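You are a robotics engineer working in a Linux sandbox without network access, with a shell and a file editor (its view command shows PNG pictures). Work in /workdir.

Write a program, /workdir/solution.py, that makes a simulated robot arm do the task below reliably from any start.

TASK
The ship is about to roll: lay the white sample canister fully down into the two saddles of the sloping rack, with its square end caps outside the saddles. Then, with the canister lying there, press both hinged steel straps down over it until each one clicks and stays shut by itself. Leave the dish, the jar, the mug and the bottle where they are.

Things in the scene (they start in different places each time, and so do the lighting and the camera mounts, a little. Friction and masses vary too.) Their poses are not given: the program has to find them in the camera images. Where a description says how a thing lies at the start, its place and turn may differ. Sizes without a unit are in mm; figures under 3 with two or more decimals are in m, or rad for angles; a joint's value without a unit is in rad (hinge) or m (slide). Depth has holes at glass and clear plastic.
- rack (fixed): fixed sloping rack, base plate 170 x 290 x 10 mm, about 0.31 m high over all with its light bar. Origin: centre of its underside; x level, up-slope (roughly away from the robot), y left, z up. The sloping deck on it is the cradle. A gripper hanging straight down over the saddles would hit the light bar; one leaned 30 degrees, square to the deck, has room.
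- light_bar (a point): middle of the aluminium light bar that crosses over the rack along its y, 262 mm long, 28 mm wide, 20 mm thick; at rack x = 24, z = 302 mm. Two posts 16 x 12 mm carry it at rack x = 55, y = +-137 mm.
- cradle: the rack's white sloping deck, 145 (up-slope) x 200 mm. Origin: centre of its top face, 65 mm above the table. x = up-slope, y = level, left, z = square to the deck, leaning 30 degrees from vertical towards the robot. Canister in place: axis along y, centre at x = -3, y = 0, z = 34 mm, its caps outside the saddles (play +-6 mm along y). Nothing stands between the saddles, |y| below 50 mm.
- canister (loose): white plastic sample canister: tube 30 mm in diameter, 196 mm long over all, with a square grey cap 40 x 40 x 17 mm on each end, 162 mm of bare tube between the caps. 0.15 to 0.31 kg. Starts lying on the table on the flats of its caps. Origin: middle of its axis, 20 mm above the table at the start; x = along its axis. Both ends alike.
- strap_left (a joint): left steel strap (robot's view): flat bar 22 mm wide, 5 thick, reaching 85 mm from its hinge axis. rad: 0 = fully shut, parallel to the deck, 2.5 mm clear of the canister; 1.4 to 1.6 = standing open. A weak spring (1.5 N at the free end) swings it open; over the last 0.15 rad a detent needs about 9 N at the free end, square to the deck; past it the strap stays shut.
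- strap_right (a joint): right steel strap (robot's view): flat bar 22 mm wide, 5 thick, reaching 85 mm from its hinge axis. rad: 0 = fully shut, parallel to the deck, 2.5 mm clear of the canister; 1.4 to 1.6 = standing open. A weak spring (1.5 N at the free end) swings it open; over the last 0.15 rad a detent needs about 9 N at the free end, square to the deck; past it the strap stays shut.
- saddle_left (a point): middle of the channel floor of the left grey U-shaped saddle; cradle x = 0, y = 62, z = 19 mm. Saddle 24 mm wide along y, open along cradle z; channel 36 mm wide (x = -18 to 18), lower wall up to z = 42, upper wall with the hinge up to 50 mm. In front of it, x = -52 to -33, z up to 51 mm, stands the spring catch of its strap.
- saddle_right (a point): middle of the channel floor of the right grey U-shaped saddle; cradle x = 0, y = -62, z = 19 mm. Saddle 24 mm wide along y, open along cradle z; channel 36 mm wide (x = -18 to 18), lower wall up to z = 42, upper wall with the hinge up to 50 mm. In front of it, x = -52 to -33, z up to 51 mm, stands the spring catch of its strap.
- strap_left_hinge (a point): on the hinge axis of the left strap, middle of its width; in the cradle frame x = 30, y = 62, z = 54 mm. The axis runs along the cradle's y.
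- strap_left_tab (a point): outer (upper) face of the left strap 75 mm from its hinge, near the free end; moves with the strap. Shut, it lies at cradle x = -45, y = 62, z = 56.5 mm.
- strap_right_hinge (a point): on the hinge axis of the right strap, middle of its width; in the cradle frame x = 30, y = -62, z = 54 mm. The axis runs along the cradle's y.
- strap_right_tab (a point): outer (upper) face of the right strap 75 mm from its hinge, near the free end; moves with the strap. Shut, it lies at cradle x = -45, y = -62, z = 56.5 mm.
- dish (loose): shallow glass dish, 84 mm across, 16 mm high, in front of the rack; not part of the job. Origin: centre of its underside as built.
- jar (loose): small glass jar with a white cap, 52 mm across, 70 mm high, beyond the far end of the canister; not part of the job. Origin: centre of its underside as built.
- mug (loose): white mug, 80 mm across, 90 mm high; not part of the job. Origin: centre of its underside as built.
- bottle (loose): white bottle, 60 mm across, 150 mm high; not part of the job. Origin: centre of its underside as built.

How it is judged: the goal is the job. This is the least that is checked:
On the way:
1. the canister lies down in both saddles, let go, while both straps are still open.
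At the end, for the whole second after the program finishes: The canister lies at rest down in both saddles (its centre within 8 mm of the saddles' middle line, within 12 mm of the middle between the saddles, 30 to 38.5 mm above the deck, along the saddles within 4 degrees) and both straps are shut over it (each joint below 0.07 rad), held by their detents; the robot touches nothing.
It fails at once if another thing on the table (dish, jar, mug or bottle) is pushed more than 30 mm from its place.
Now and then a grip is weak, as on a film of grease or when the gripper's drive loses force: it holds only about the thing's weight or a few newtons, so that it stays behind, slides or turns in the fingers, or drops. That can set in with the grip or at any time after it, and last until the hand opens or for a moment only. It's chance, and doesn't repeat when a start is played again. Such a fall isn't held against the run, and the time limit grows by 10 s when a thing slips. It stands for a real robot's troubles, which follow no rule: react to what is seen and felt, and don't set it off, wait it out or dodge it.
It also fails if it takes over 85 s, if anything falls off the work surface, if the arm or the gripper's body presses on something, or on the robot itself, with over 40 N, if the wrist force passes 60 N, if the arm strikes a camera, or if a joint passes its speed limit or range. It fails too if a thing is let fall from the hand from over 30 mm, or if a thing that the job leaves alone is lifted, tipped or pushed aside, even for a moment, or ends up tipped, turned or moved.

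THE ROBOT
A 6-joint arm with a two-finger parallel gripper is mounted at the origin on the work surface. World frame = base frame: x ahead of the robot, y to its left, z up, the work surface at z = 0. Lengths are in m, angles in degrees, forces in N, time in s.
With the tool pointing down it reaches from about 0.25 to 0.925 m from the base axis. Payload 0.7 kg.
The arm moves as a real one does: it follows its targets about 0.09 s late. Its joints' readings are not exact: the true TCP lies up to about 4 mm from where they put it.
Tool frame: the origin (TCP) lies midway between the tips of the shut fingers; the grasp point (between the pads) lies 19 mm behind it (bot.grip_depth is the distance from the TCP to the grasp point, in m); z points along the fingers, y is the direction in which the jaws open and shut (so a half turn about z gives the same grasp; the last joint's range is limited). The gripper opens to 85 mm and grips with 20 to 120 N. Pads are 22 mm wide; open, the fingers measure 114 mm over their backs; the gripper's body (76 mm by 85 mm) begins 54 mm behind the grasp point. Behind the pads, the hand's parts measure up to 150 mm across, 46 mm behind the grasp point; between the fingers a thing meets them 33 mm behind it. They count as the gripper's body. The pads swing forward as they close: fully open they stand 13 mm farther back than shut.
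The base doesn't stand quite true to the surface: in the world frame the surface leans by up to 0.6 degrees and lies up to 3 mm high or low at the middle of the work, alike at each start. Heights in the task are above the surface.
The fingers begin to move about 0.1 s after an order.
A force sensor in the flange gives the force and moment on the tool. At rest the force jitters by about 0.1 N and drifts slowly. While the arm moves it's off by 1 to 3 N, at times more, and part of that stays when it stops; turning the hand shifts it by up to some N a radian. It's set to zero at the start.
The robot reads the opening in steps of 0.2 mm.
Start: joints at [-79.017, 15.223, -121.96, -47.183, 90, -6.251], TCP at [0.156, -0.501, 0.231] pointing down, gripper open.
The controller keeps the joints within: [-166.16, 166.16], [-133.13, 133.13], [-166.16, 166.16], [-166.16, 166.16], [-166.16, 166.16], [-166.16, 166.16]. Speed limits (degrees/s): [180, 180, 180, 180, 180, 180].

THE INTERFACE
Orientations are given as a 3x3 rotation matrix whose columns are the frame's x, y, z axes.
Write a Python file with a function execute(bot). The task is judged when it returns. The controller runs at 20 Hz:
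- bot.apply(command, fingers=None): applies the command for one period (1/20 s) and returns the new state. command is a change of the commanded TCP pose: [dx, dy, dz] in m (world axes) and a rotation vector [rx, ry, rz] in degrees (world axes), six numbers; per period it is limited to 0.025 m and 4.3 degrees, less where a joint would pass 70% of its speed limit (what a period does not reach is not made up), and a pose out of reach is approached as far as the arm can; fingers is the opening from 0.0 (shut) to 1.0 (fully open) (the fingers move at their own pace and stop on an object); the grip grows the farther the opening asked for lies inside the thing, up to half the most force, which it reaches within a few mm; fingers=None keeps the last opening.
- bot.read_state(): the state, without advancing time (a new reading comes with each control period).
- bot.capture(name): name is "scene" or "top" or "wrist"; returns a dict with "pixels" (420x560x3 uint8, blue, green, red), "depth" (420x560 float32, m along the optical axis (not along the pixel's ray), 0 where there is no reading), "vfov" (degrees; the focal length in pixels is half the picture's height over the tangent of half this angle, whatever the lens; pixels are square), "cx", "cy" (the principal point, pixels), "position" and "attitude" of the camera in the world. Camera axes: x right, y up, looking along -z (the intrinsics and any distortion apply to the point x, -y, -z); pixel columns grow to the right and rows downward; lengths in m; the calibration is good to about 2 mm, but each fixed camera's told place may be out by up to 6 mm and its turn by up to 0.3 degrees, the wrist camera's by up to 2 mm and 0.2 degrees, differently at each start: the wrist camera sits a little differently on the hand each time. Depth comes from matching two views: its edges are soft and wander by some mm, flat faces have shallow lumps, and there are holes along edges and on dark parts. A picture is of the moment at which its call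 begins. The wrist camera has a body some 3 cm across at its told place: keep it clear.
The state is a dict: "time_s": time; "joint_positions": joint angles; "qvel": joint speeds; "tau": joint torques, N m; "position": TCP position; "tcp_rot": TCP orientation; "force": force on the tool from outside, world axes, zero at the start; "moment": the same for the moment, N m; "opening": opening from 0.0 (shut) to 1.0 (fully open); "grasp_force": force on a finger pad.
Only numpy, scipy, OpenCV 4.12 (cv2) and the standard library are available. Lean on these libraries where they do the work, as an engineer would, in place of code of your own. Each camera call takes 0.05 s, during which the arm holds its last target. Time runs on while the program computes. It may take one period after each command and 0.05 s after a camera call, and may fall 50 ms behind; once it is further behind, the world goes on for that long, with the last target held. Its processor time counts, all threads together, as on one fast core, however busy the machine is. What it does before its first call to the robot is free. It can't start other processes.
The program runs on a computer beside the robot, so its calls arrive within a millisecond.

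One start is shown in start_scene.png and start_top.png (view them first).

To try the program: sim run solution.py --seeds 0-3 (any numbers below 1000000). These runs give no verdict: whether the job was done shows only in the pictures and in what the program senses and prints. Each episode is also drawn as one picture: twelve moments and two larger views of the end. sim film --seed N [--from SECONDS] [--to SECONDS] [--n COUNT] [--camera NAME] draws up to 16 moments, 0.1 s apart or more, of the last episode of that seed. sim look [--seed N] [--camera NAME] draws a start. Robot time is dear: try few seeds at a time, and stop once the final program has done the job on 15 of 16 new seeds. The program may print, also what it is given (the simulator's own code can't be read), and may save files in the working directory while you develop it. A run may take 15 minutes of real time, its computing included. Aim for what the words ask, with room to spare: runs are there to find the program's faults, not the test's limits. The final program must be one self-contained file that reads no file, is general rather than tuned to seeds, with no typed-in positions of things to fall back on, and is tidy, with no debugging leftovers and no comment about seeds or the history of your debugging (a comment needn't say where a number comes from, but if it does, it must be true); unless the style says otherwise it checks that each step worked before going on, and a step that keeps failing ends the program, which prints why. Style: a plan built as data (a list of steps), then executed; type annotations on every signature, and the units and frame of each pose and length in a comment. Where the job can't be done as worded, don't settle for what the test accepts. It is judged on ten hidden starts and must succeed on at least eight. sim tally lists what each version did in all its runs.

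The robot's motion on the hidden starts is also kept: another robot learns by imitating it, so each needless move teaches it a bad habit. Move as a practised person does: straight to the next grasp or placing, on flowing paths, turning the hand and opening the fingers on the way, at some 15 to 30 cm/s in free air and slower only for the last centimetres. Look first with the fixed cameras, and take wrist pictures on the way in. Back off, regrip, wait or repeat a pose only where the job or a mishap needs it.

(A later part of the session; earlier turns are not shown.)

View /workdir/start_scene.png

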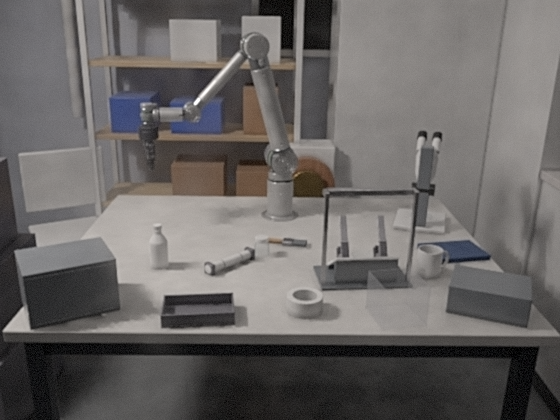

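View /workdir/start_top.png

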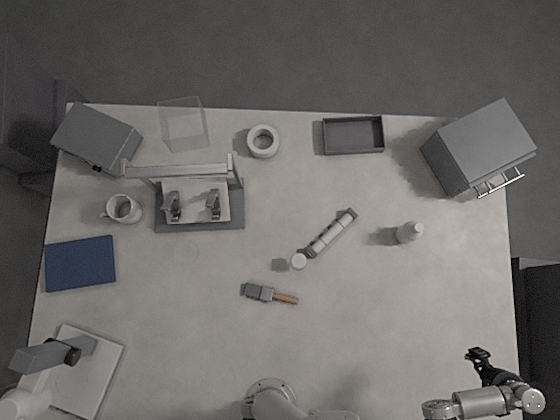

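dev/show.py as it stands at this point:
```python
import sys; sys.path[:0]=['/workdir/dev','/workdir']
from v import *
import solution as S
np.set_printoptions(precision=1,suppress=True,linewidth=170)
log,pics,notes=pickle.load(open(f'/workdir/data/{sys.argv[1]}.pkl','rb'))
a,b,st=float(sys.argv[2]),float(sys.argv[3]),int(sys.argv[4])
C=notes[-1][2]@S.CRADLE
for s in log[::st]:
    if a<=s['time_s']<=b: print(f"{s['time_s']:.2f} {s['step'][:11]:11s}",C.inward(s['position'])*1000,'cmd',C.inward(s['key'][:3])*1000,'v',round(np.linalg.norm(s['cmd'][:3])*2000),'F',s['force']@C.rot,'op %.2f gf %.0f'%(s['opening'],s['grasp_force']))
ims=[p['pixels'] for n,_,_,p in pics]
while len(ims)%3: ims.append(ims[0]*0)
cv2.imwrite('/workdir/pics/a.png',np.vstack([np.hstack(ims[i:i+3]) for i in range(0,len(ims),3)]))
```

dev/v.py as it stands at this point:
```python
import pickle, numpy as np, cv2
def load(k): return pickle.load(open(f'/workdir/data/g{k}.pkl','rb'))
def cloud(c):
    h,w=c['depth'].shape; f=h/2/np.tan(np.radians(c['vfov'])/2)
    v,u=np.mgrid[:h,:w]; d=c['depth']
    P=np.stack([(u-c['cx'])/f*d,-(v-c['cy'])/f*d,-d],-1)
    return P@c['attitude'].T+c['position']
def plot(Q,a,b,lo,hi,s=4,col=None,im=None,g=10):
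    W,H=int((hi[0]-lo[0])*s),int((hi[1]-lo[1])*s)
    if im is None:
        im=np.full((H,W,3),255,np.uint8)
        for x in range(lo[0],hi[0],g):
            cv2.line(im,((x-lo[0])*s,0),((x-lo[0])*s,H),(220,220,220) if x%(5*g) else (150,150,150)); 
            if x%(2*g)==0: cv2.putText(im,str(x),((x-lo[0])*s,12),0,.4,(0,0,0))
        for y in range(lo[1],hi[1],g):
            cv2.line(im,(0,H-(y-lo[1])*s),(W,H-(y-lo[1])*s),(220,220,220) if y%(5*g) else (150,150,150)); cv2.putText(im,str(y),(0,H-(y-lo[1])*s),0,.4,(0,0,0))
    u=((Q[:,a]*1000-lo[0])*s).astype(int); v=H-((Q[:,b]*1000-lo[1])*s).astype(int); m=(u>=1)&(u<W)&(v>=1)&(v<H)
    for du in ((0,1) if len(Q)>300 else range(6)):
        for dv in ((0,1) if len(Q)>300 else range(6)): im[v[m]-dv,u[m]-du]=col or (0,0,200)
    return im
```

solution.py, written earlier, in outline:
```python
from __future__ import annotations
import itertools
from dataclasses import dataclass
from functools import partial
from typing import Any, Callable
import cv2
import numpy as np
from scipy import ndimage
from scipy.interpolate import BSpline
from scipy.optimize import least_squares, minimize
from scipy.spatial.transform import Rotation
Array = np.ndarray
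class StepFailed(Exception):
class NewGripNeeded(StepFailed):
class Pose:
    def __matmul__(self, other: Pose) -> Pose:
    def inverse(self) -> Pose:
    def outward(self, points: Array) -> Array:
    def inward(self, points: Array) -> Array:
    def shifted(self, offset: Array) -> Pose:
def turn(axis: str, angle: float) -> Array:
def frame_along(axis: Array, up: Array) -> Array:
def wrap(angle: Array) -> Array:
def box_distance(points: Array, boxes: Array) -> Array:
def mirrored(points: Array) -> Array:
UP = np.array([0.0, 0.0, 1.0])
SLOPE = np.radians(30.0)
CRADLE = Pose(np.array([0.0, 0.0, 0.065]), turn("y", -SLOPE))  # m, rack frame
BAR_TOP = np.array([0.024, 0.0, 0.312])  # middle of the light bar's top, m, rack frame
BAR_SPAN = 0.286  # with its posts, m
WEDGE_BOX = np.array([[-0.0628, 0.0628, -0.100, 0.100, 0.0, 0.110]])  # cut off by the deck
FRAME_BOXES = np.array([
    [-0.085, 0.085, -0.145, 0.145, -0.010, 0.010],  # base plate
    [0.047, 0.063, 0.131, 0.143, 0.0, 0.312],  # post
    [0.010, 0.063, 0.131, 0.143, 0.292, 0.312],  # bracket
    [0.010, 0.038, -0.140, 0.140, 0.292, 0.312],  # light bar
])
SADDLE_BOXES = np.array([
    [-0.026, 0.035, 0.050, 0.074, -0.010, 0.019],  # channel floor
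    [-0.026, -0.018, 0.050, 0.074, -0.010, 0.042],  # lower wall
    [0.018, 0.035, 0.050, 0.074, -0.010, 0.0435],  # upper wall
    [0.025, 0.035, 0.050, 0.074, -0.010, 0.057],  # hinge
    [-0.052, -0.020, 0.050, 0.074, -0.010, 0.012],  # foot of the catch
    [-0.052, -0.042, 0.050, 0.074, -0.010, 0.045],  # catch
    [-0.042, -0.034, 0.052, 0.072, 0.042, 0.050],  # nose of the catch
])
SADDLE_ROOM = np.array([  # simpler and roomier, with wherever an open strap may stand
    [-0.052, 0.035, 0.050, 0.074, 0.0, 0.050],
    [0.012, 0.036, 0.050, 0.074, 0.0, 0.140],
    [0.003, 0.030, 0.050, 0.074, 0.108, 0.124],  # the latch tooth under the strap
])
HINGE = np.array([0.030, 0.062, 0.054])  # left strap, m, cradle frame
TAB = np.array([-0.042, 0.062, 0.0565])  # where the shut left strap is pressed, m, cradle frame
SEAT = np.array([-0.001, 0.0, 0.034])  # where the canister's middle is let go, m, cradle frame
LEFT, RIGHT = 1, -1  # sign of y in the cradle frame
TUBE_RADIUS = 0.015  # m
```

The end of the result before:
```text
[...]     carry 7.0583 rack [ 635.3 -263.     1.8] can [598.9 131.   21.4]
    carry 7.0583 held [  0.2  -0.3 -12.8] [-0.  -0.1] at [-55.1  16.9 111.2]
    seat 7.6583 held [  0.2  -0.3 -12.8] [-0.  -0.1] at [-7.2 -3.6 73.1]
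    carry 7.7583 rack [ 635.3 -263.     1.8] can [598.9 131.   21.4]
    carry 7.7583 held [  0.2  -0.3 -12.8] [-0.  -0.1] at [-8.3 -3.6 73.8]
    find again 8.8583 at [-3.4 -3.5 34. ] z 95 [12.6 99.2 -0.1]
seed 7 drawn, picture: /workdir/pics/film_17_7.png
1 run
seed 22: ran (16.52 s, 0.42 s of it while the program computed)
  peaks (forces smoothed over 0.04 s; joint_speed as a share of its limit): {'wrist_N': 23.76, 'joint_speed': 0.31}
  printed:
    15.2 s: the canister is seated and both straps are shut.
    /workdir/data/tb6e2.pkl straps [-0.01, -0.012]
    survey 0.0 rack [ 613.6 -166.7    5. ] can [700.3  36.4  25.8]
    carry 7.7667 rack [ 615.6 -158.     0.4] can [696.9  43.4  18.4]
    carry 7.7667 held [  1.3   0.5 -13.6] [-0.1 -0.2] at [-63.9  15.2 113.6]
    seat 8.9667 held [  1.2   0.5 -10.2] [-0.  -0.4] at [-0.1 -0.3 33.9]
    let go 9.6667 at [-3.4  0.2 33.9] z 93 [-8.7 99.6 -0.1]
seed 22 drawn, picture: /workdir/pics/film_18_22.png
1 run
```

```bash
cd /workdir; python3 dev/show.py t1be7 18.0 18.9 1; python3 dev/show.py tab86 9.4 14.2 2; sim film --seed 6 --from 6 --to 15 --n 16 --camera wrist
```

View /workdir/pics/film_16_6.png

View /workdir/pics/a.png

```text
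18.02 press right [-45.1 -61.6  60.5] cmd [-41.8 -62.   60.5] v 2 F [-0.3 -0.3  0.1] op 0.00 gf 0
18.07 press right [-44.6 -61.4  59.3] cmd [-41.8 -62.   59.2] v 2 F [-0.4 -0.7 -0. ] op 0.00 gf 0
18.12 press right [-43.8 -61.4  58.3] cmd [-41.9 -62.   58. ] v 2 F [-0.8 -0.4  0.4] op 0.00 gf 0
18.17 press right [-43.2 -61.5  57.4] cmd [-41.9 -62.   56.7] v 2 F [-3.6  0.5  6. ] op -0.00 gf 3
18.22 press right [-43.1 -61.7  56.6] cmd [-42.  -62.   55.5] v 2 F [-7.9  1.8 15.7] op -0.00 gf 7
18.27 press right [-43.  -61.9  56.2] cmd [-42.  -62.   54.5] v 0 F [-9.6  4.4 22.1] op -0.00 gf 11
18.32 press right [-43.  -61.9  56.1] cmd [-42.  -62.   54.5] v 4 F [-10.2   5.2  23.8] op -0.00 gf 12
18.37 check right [-43.  -61.9  56.1] cmd [-43.  -61.9  56.2] v 2 F [-10.8   5.3  23.8] op -0.00 gf 11
18.42 check right [-43.  -61.9  56.1] cmd [-43.  -61.9  57.2] v 6 F [-10.7   5.3  23.2] op -0.00 gf 11
18.47 check right [-43.  -61.7  56.8] cmd [-42.8 -61.8  60.2] v 10 F [-8.1  1.9  7.8] op -0.00 gf 4
18.52 check right [-42.8 -61.1  59. ] cmd [-42.3 -61.4  65.2] v 14 F [-0.4 -1.2 -1.9] op -0.00 gf 0
18.57 check right [-41.6 -60.3  63.3] cmd [-41.3 -60.3  72. ] v 26 F [-0.4  1.1 -0. ] op -0.00 gf 0
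18.62 press right [-40.8 -60.5  64.1] cmd [-42.8 -61.1  59. ] v 5 F [-1.1  0.1  0.7] op 0.00 gf 0
18.67 press right [-41.9 -60.2  62.1] cmd [-42.3 -58.9  60.6] v 3 F [-1.6 -0.4 -0.7] op 0.00 gf 0
18.72 press right [-42.7 -59.8  60.6] cmd [-42.2 -59.6  59.2] v 2 F [-0.5  0.3  0.2] op 0.00 gf 0
18.77 press right [-43.2 -59.8  59.4] cmd [-42.2 -60.2  58.1] v 2 F [-0.4 -0.4 -0. ] op 0.00 gf 0
18.82 press right [-42.9 -60.4  58.4] cmd [-42.1 -60.8  57. ] v 2 F [-1.   0.2 -0.1] op 0.00 gf 0
18.87 press right [-42.2 -61.   57.5] cmd [-42.1 -61.3  55.9] v 2 F [-1.6  1.5  2.4] op -0.00 gf 1
9.48 reach       [-107.4  -63.8   68.9] cmd [-113.8  -68.2   62.3] v 15 F [ 0.9 -0.7 -1.4] op 0.68 gf 0
9.58 reach       [-113.1  -65.5   54.2] cmd [-118.8  -69.4   48.1] v 14 F [ 0.9 -1.  -2. ] op 0.68 gf 0
9.68 reach       [-120.   -67.6   41.2] cmd [-123.4  -70.1   34.8] v 13 F [ 0.3 -1.9 -1.4] op 0.68 gf 0
9.78 reach       [-125.2  -68.5   29.2] cmd [-127.4  -70.3   23.3] v 10 F [ 1.4 -1.3 -0.4] op 0.68 gf 0
9.88 reach       [-128.7  -68.6   19.1] cmd [-130.6  -70.3   14.2] v 6 F [ 0.9 -1.2 -1.3] op 0.68 gf 0
9.98 grip        [-131.3  -68.9   12.9] cmd [-131.8  -70.3   10.6] v 0 F [ 0.4 -1.1 -1.9] op 0.68 gf 0
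10.08 grip        [-131.5  -69.3   11.8] cmd [-131.8  -70.3   10.6] v 0 F [ 1.3 -0.7  0. ] op 0.61 gf 0
10.18 grip        [-131.1  -69.7   11.7] cmd [-131.8  -70.3   10.6] v 0 F [ 1.2 -1.3 -0.2] op 0.44 gf 0
10.28 grip        [-130.3  -69.9   11.8] cmd [-131.8  -70.3   10.6] v 0 F [ 1.5 -0.6  2.3] op 0.33 gf 59
10.38 set down    [-130.2  -70.    11.8] cmd [-131.3  -70.3   12.1] v 5 F [ 1.9 -0.4  2.3] op 0.33 gf 59
10.48 set down    [-130.1  -70.5   14.1] cmd [-128.9  -70.3   19.1] v 14 F [-0.4  0.  -4.3] op 0.33 gf 59
10.58 set down    [-125.7  -71.5   25. ] cmd [-123.9  -70.4   33.5] v 17 F [-0.9 -2.4 -4.7] op 0.33 gf 59
10.68 set down    [-119.2  -72.4   40.7] cmd [-118.3  -70.3   49.5] v 18 F [-1.7 -3.  -5.9] op 0.33 gf 59
10.78 set down    [-112.7  -72.2   57.7] cmd [-111.9  -69.7   66.7] v 20 F [-0.5 -3.  -4.9] op 0.33 gf 59
10.88 set down    [-105.8  -70.9   76. ] cmd [-104.3  -67.9   85.6] v 22 F [-0.6 -1.8 -4.4] op 0.33 gf 59
10.98 set down    [-99.1 -68.6  96.3] cmd [-94.5 -62.7 105.3] v 21 F [-2.5 -2.7 -3.7] op 0.33 gf 59
11.08 set down    [-87.3 -59.8 113.5] cmd [-83.8 -51.9 119.1] v 19 F [-0.6 -3.1 -1.7] op 0.33 gf 59
11.18 set down    [-76.2 -45.5 122. ] cmd [-74.6 -36.  123.2] v 20 F [ 1.4 -3.1 -5.5] op 0.33 gf 60
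11.28 set down    [-68.1 -27.1 121.2] cmd [-69.8 -16.8 116.7] v 24 F [-0.4 -3.1 -0.3] op 0.33 gf 59
11.38 set down    [-66.5  -7.  109.1] cmd [-70.9   2.8 101.5] v 26 F [-0.9 -0.3 -2.5] op 0.33 gf 59
11.48 set down    [-72.   10.8  91.5] cmd [-78.   19.8  84.3] v 21 F [ 1.  -1.3 -1.6] op 0.33 gf 59
11.58 set down    [-83.   23.6  76.9] cmd [-89.5  29.8  73.9] v 14 F [ 0.8 -2.3 -3.9] op 0.33 gf 59
11.68 set down    [-94.8  30.9  71.6] cmd [-103.5   32.7   72.9] v 18 F [ 2.3  0.  -5.3] op 0.33 gf 59
11.78 set down    [-110.9   29.8   76.3] cmd [-119.9   29.4   81. ] v 19 F [ 1.5 -1.1 -3.2] op 0.33 gf 59
11.88 set down    [-126.6   24.9   86.1] cmd [-134.6   23.5   91.1] v 18 F [ 1.7 -1.9 -1. ] op 0.33 gf 60
11.98 set down    [-140.6   19.    95.6] cmd [-148.5   17.1   99.6] v 16 F [ 1.2 -2.4 -0.8] op 0.33 gf 60
12.08 set down    [-154.3   12.9  102.5] cmd [-162.2   10.9  105.3] v 15 F [ 0.7 -1.4 -0.5] op 0.33 gf 60
12.18 set down    [-167.9    7.3  105.8] cmd [-175.5    5.3  107.2] v 14 F [ 1.8 -0.7 -1.8] op 0.33 gf 60
12.28 set down    [-181.     2.4  104.7] cmd [-187.9    0.9  104.8] v 13 F [ 0.8 -2.4 -1.7] op 0.33 gf 60
12.38 set down    [-192.7   -1.2   99.7] cmd [-198.3   -2.1   99.2] v 11 F [ 1.9 -2.  -1.2] op 0.33 gf 60
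12.48 set down    [-202.2   -3.9   92.9] cmd [-206.5   -3.8   92.2] v 10 F [ 1.7 -0.9 -1.7] op 0.33 gf 60
12.58 set down    [-209.7   -6.6   86.6] cmd [-213.    -4.7   84.8] v 9 F [ 1.6 -2.8 -2. ] op 0.33 gf 60
12.68 set down    [-212.5   -7.2   81.7] cmd [-218.1   -5.1   77.7] v 8 F [ 9.5 -3.3 21.3] op 0.33 gf 72
12.78 set down    [-214.6   -6.9   77. ] cmd [-222.4   -5.3   71.1] v 4 F [16.8 -5.  32.7] op 0.33 gf 79
12.88 set down    [-214.2   -6.7   75.6] cmd [-224.    -5.3   68.2] v 25 F [21.1 -1.2 40.6] op 0.33 gf 84
12.98 set down    [-213.8   -6.1   75.4] cmd [-214.5   -6.9   76. ] v 0 F [ 4.4 -1.9  6.4] op 0.33 gf 64
13.08 set down    [-212.8   -6.4   75.7] cmd [-214.5   -6.9   76. ] v 0 F [12.  -2.7  9. ] op 0.48 gf 6
13.18 set down    [-210.6   -6.6   77.4] cmd [-214.5   -6.9   76. ] v 0 F [21.4 -3.1 23.5] op 0.65 gf 16
13.28 stand back  [-210.2   -6.5   77.9] cmd [-214.5   -6.9   76. ] v 2 F [19.1 -4.8 20.3] op 0.68 gf 14
13.38 stand back  [-210.8   -6.7   78.6] cmd [-215.8   -5.3   79.4] v 10 F [15.2 -2.  15.7] op 0.68 gf 11
13.48 stand back  [-216.3   -4.6   83. ] cmd [-219.7   -0.5   89.7] v 16 F [ 2.3 -1.5  0.7] op 0.68 gf 2
13.58 stand back  [-212.6   -0.8   89.3] cmd [-216.3   -4.6   83. ] v 0 F [3.4 0.4 3. ] op 0.68 gf 0
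13.68 stand back  [-212.6   -6.1   83.7] cmd [-216.6   -4.2   83.9] v 6 F [ 2.8 -3.2 -0.8] op 0.68 gf 0
13.78 stand back  [-214.7   -5.6   84.5] cmd [-219.1   -1.1   90.8] v 14 F [ 3.6 -2.7 -1.2] op 0.68 gf 1
13.88 stand back  [-215.9   -1.3   94.1] cmd [-223.8    4.7  103.8] v 16 F [ 2.  -2.5 -0.2] op 0.68 gf 1
13.98 stand back  [-213.3    1.9  104.6] cmd [-228.9   10.9  117.7] v 16 F [ 1.3  0.  -1.3] op 0.68 gf 1
14.08 stand back  [-210.9    3.9  113.8] cmd [-234.    17.1  131.5] v 16 F [ 0.6 -1.6 -2.1] op 0.68 gf 1
14.18 stand back  [-208.4    6.1  123. ] cmd [-238.8   23.1  144.9] v 15 F [ 2.3 -1.3 -1.1] op 0.68 gf 1
picture: /workdir/pics/part_0_6.png
```

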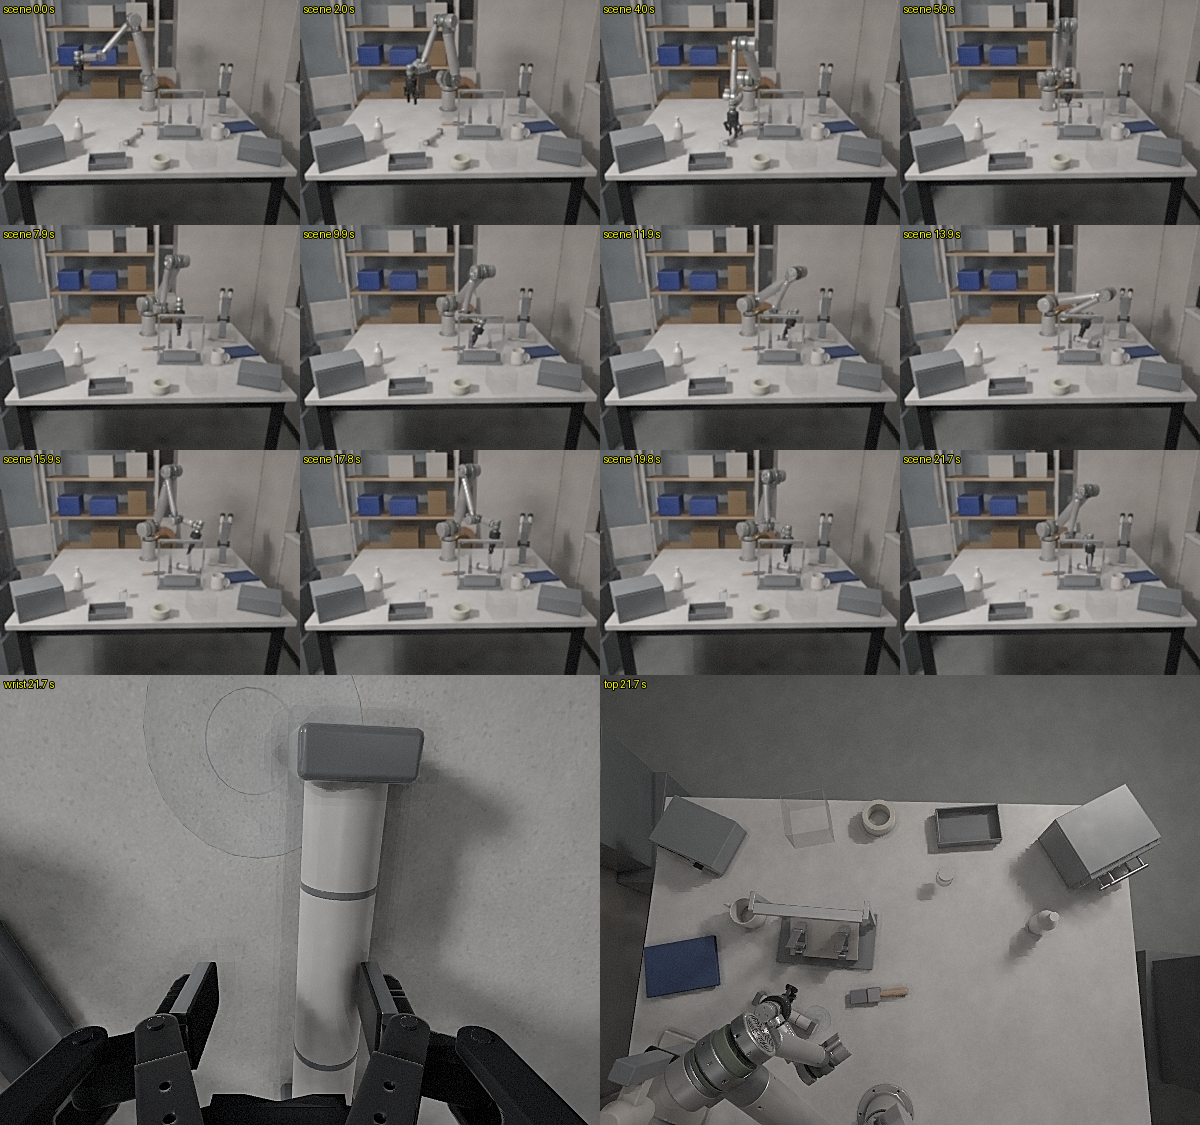

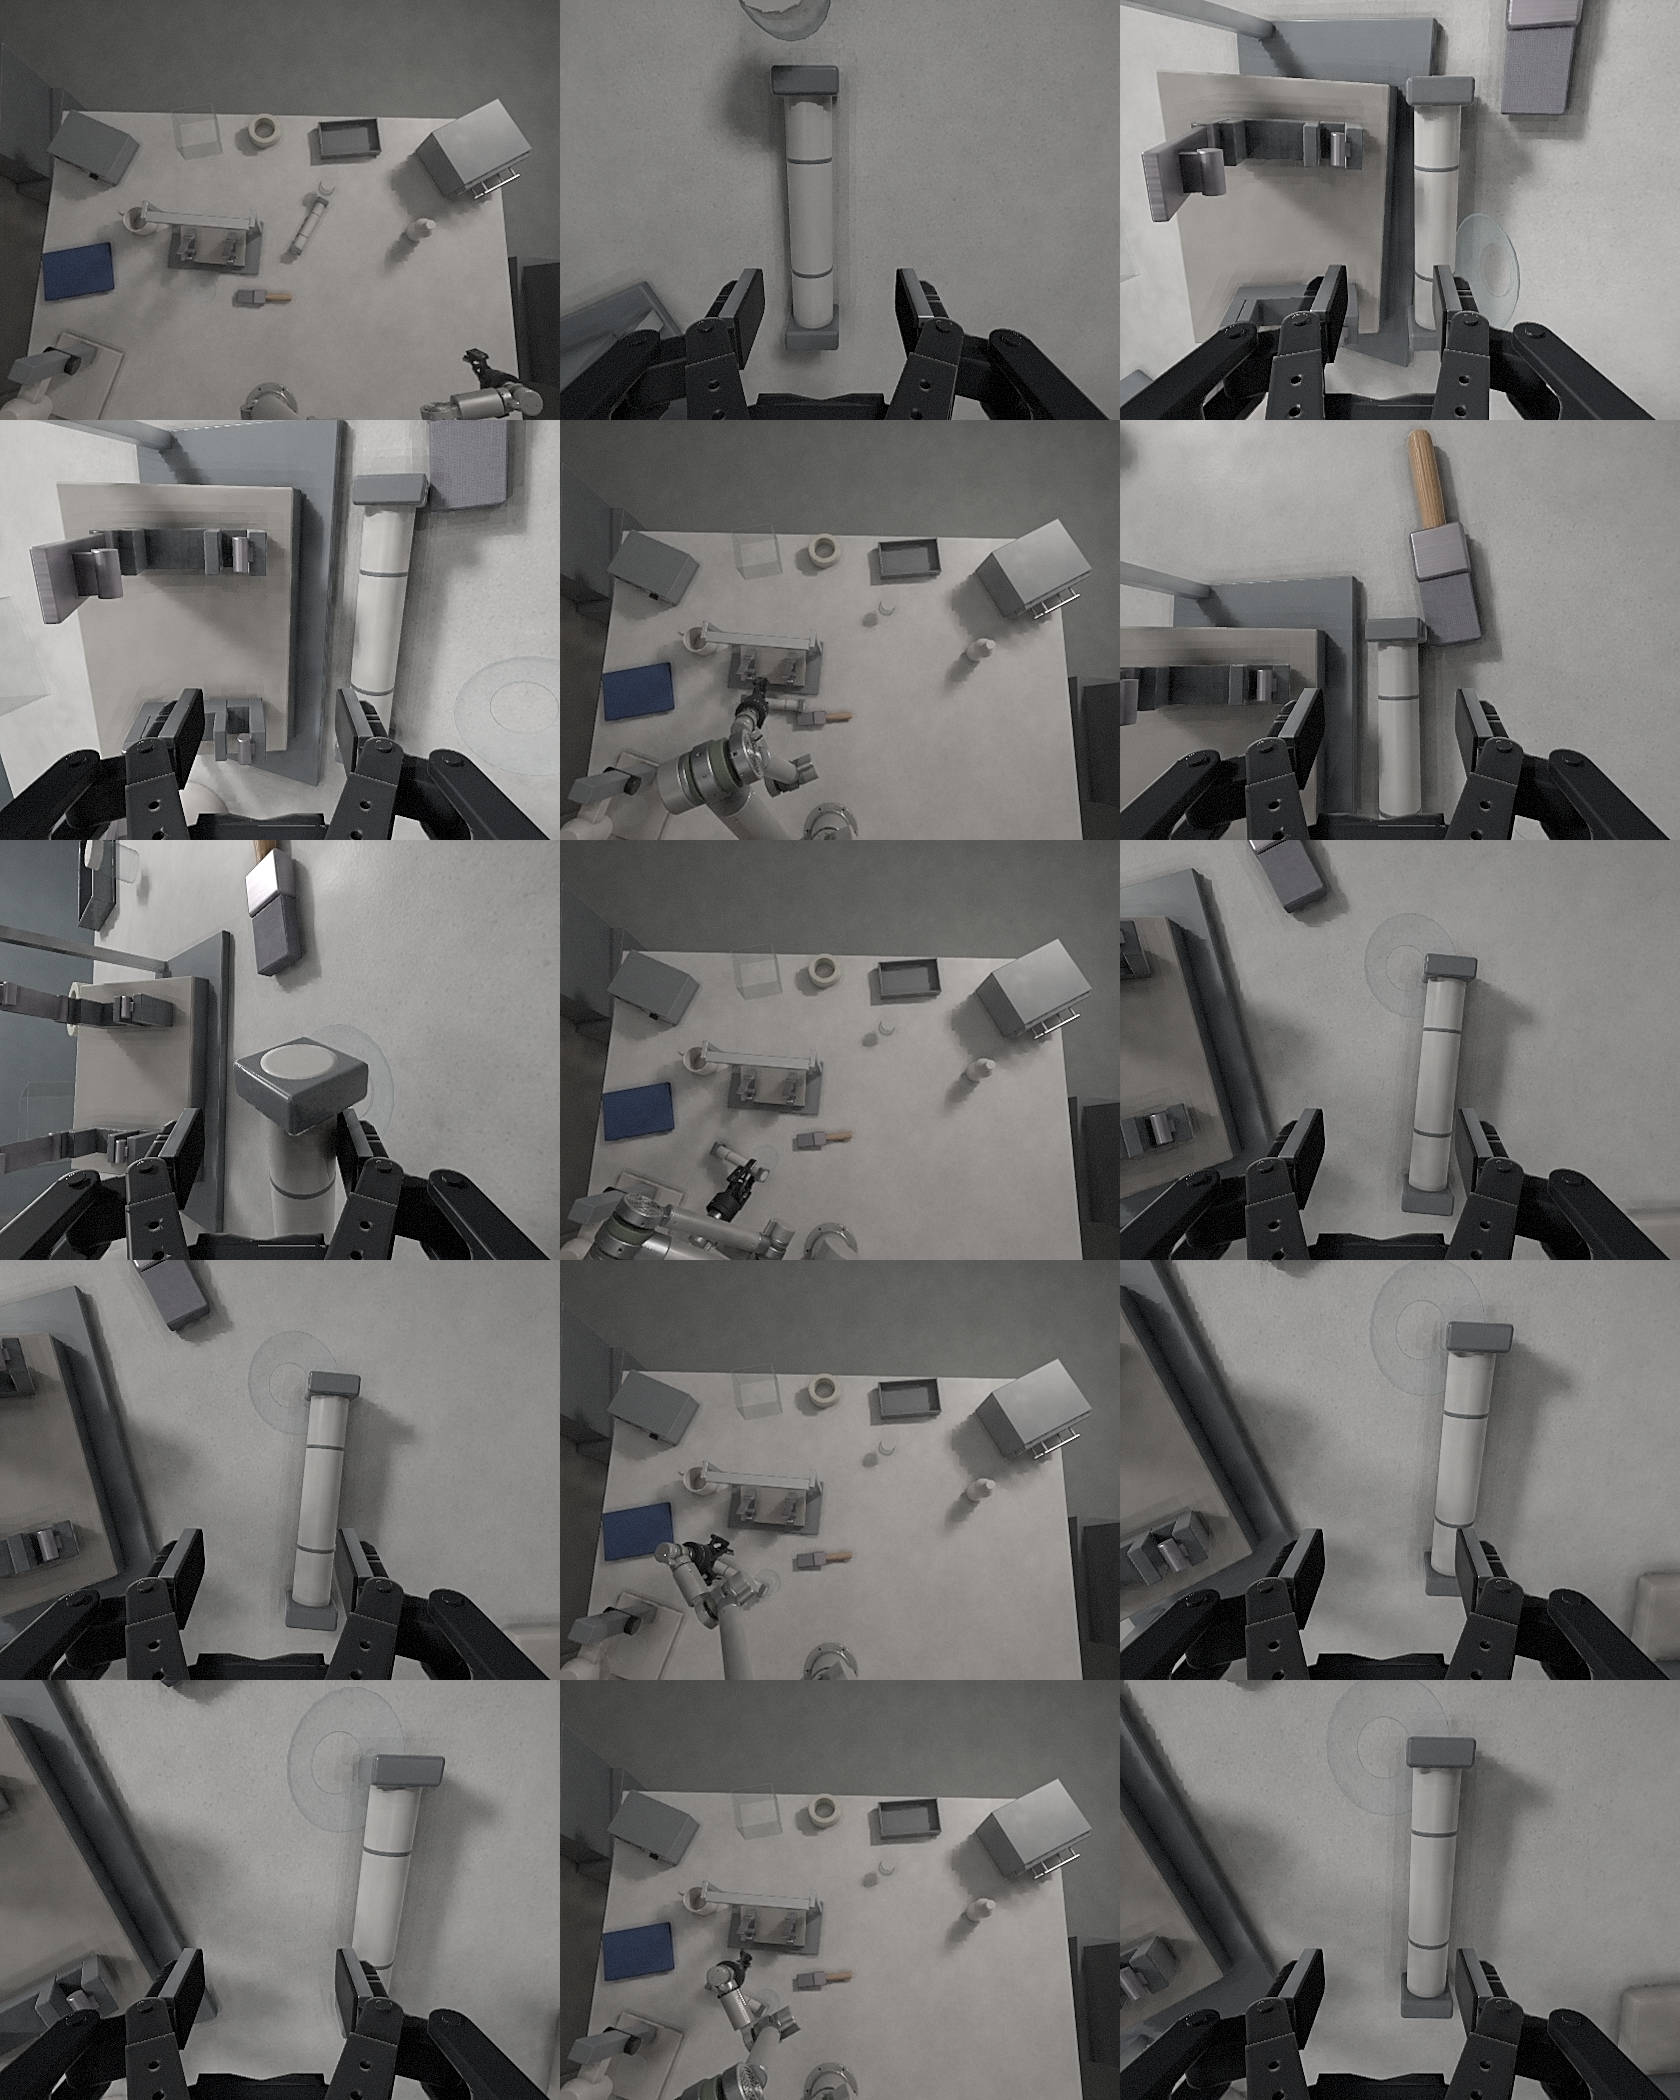

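```bash
cd /workdir; python3 - <<'E'
import sys; sys.path[:0]=['/workdir/dev','/workdir']
from v import *
import solution as S
np.set_printoptions(precision=0,suppress=True,linewidth=170)
log,pics,notes=pickle.load(open('data/tab86.pkl','rb'))
for s in log[::4]:
    if 11.5<s['time_s']<15: print(round(s['time_s'],2),s['joint_positions'],np.degrees(S.Posture(s['key'][None]).joints[0]))
ims=[]
for i in (3,4,8,10):
    c=pics[i][3]; h=(c['depth']==0).astype(np.uint8); k=5 if pics[i][0]=='top' else 11
    o=cv2.morphologyEx(h,cv2.MORPH_OPEN,np.ones((k,k),np.uint8)); im=c['pixels'].copy(); im[h>0]=(255,0,0); im[o>0]=(0,0,255); ims.append(im)
cv2.imwrite('pics/a.png',np.vstack([np.hstack(ims[:2]),np.hstack(ims[2:])]))
E
```

View /workdir/pics/a.png

```text
11.68 [  43.   48. -147. -110.   48.  128.] [  44.   50. -148. -112.   47.  129.]
11.88 [  48.   54. -152. -121.   44.  139.] [  49.   56. -154. -123.   43.  141.]
12.08 [  52.   60. -158. -130.   40.  149.] [  53.   62. -159. -133.   40.  151.]
12.28 [  55.   69. -161. -140.   38.  157.] [  56.   71. -162. -142.   38.  159.]
12.48 [  57.   76. -162. -147.   37.  162.] [  58.   78. -162. -148.   37.  162.]
12.68 [  58.   81. -162. -150.   36.  163.] [  58.   82. -161. -151.   37.  164.]
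12.88 [  58.   83. -161. -152.   36.  164.] [  58.   84. -160. -152.   37.  164.]
13.08 [  57.   83. -161. -152.   36.  162.] [  58.   83. -161. -152.   37.  162.]
13.28 [  57.   83. -161. -153.   36.  162.] [  58.   83. -161. -152.   37.  162.]
13.48 [  59.   80. -162. -148.   37.  165.] [  60.   78. -162. -146.   37.  166.]
13.68 [  58.   81. -162. -151.   37.  163.] [  59.   81. -162. -150.   37.  164.]
13.88 [  60.   77. -163. -146.   37.  166.] [  62.   73. -163. -139.   37.  170.]
14.08 [  61.   72. -164. -142.   37.  166.] [  66.   60. -163. -119.   38.  177.]
14.28 [  62.   67. -165. -138.   38.  166.] [  70.   47. -161. -100.   39.  183.]
14.83 [  62.   64. -166. -135.   38.  166.] [  71.   45. -160.  -96.   39.  184.]
```

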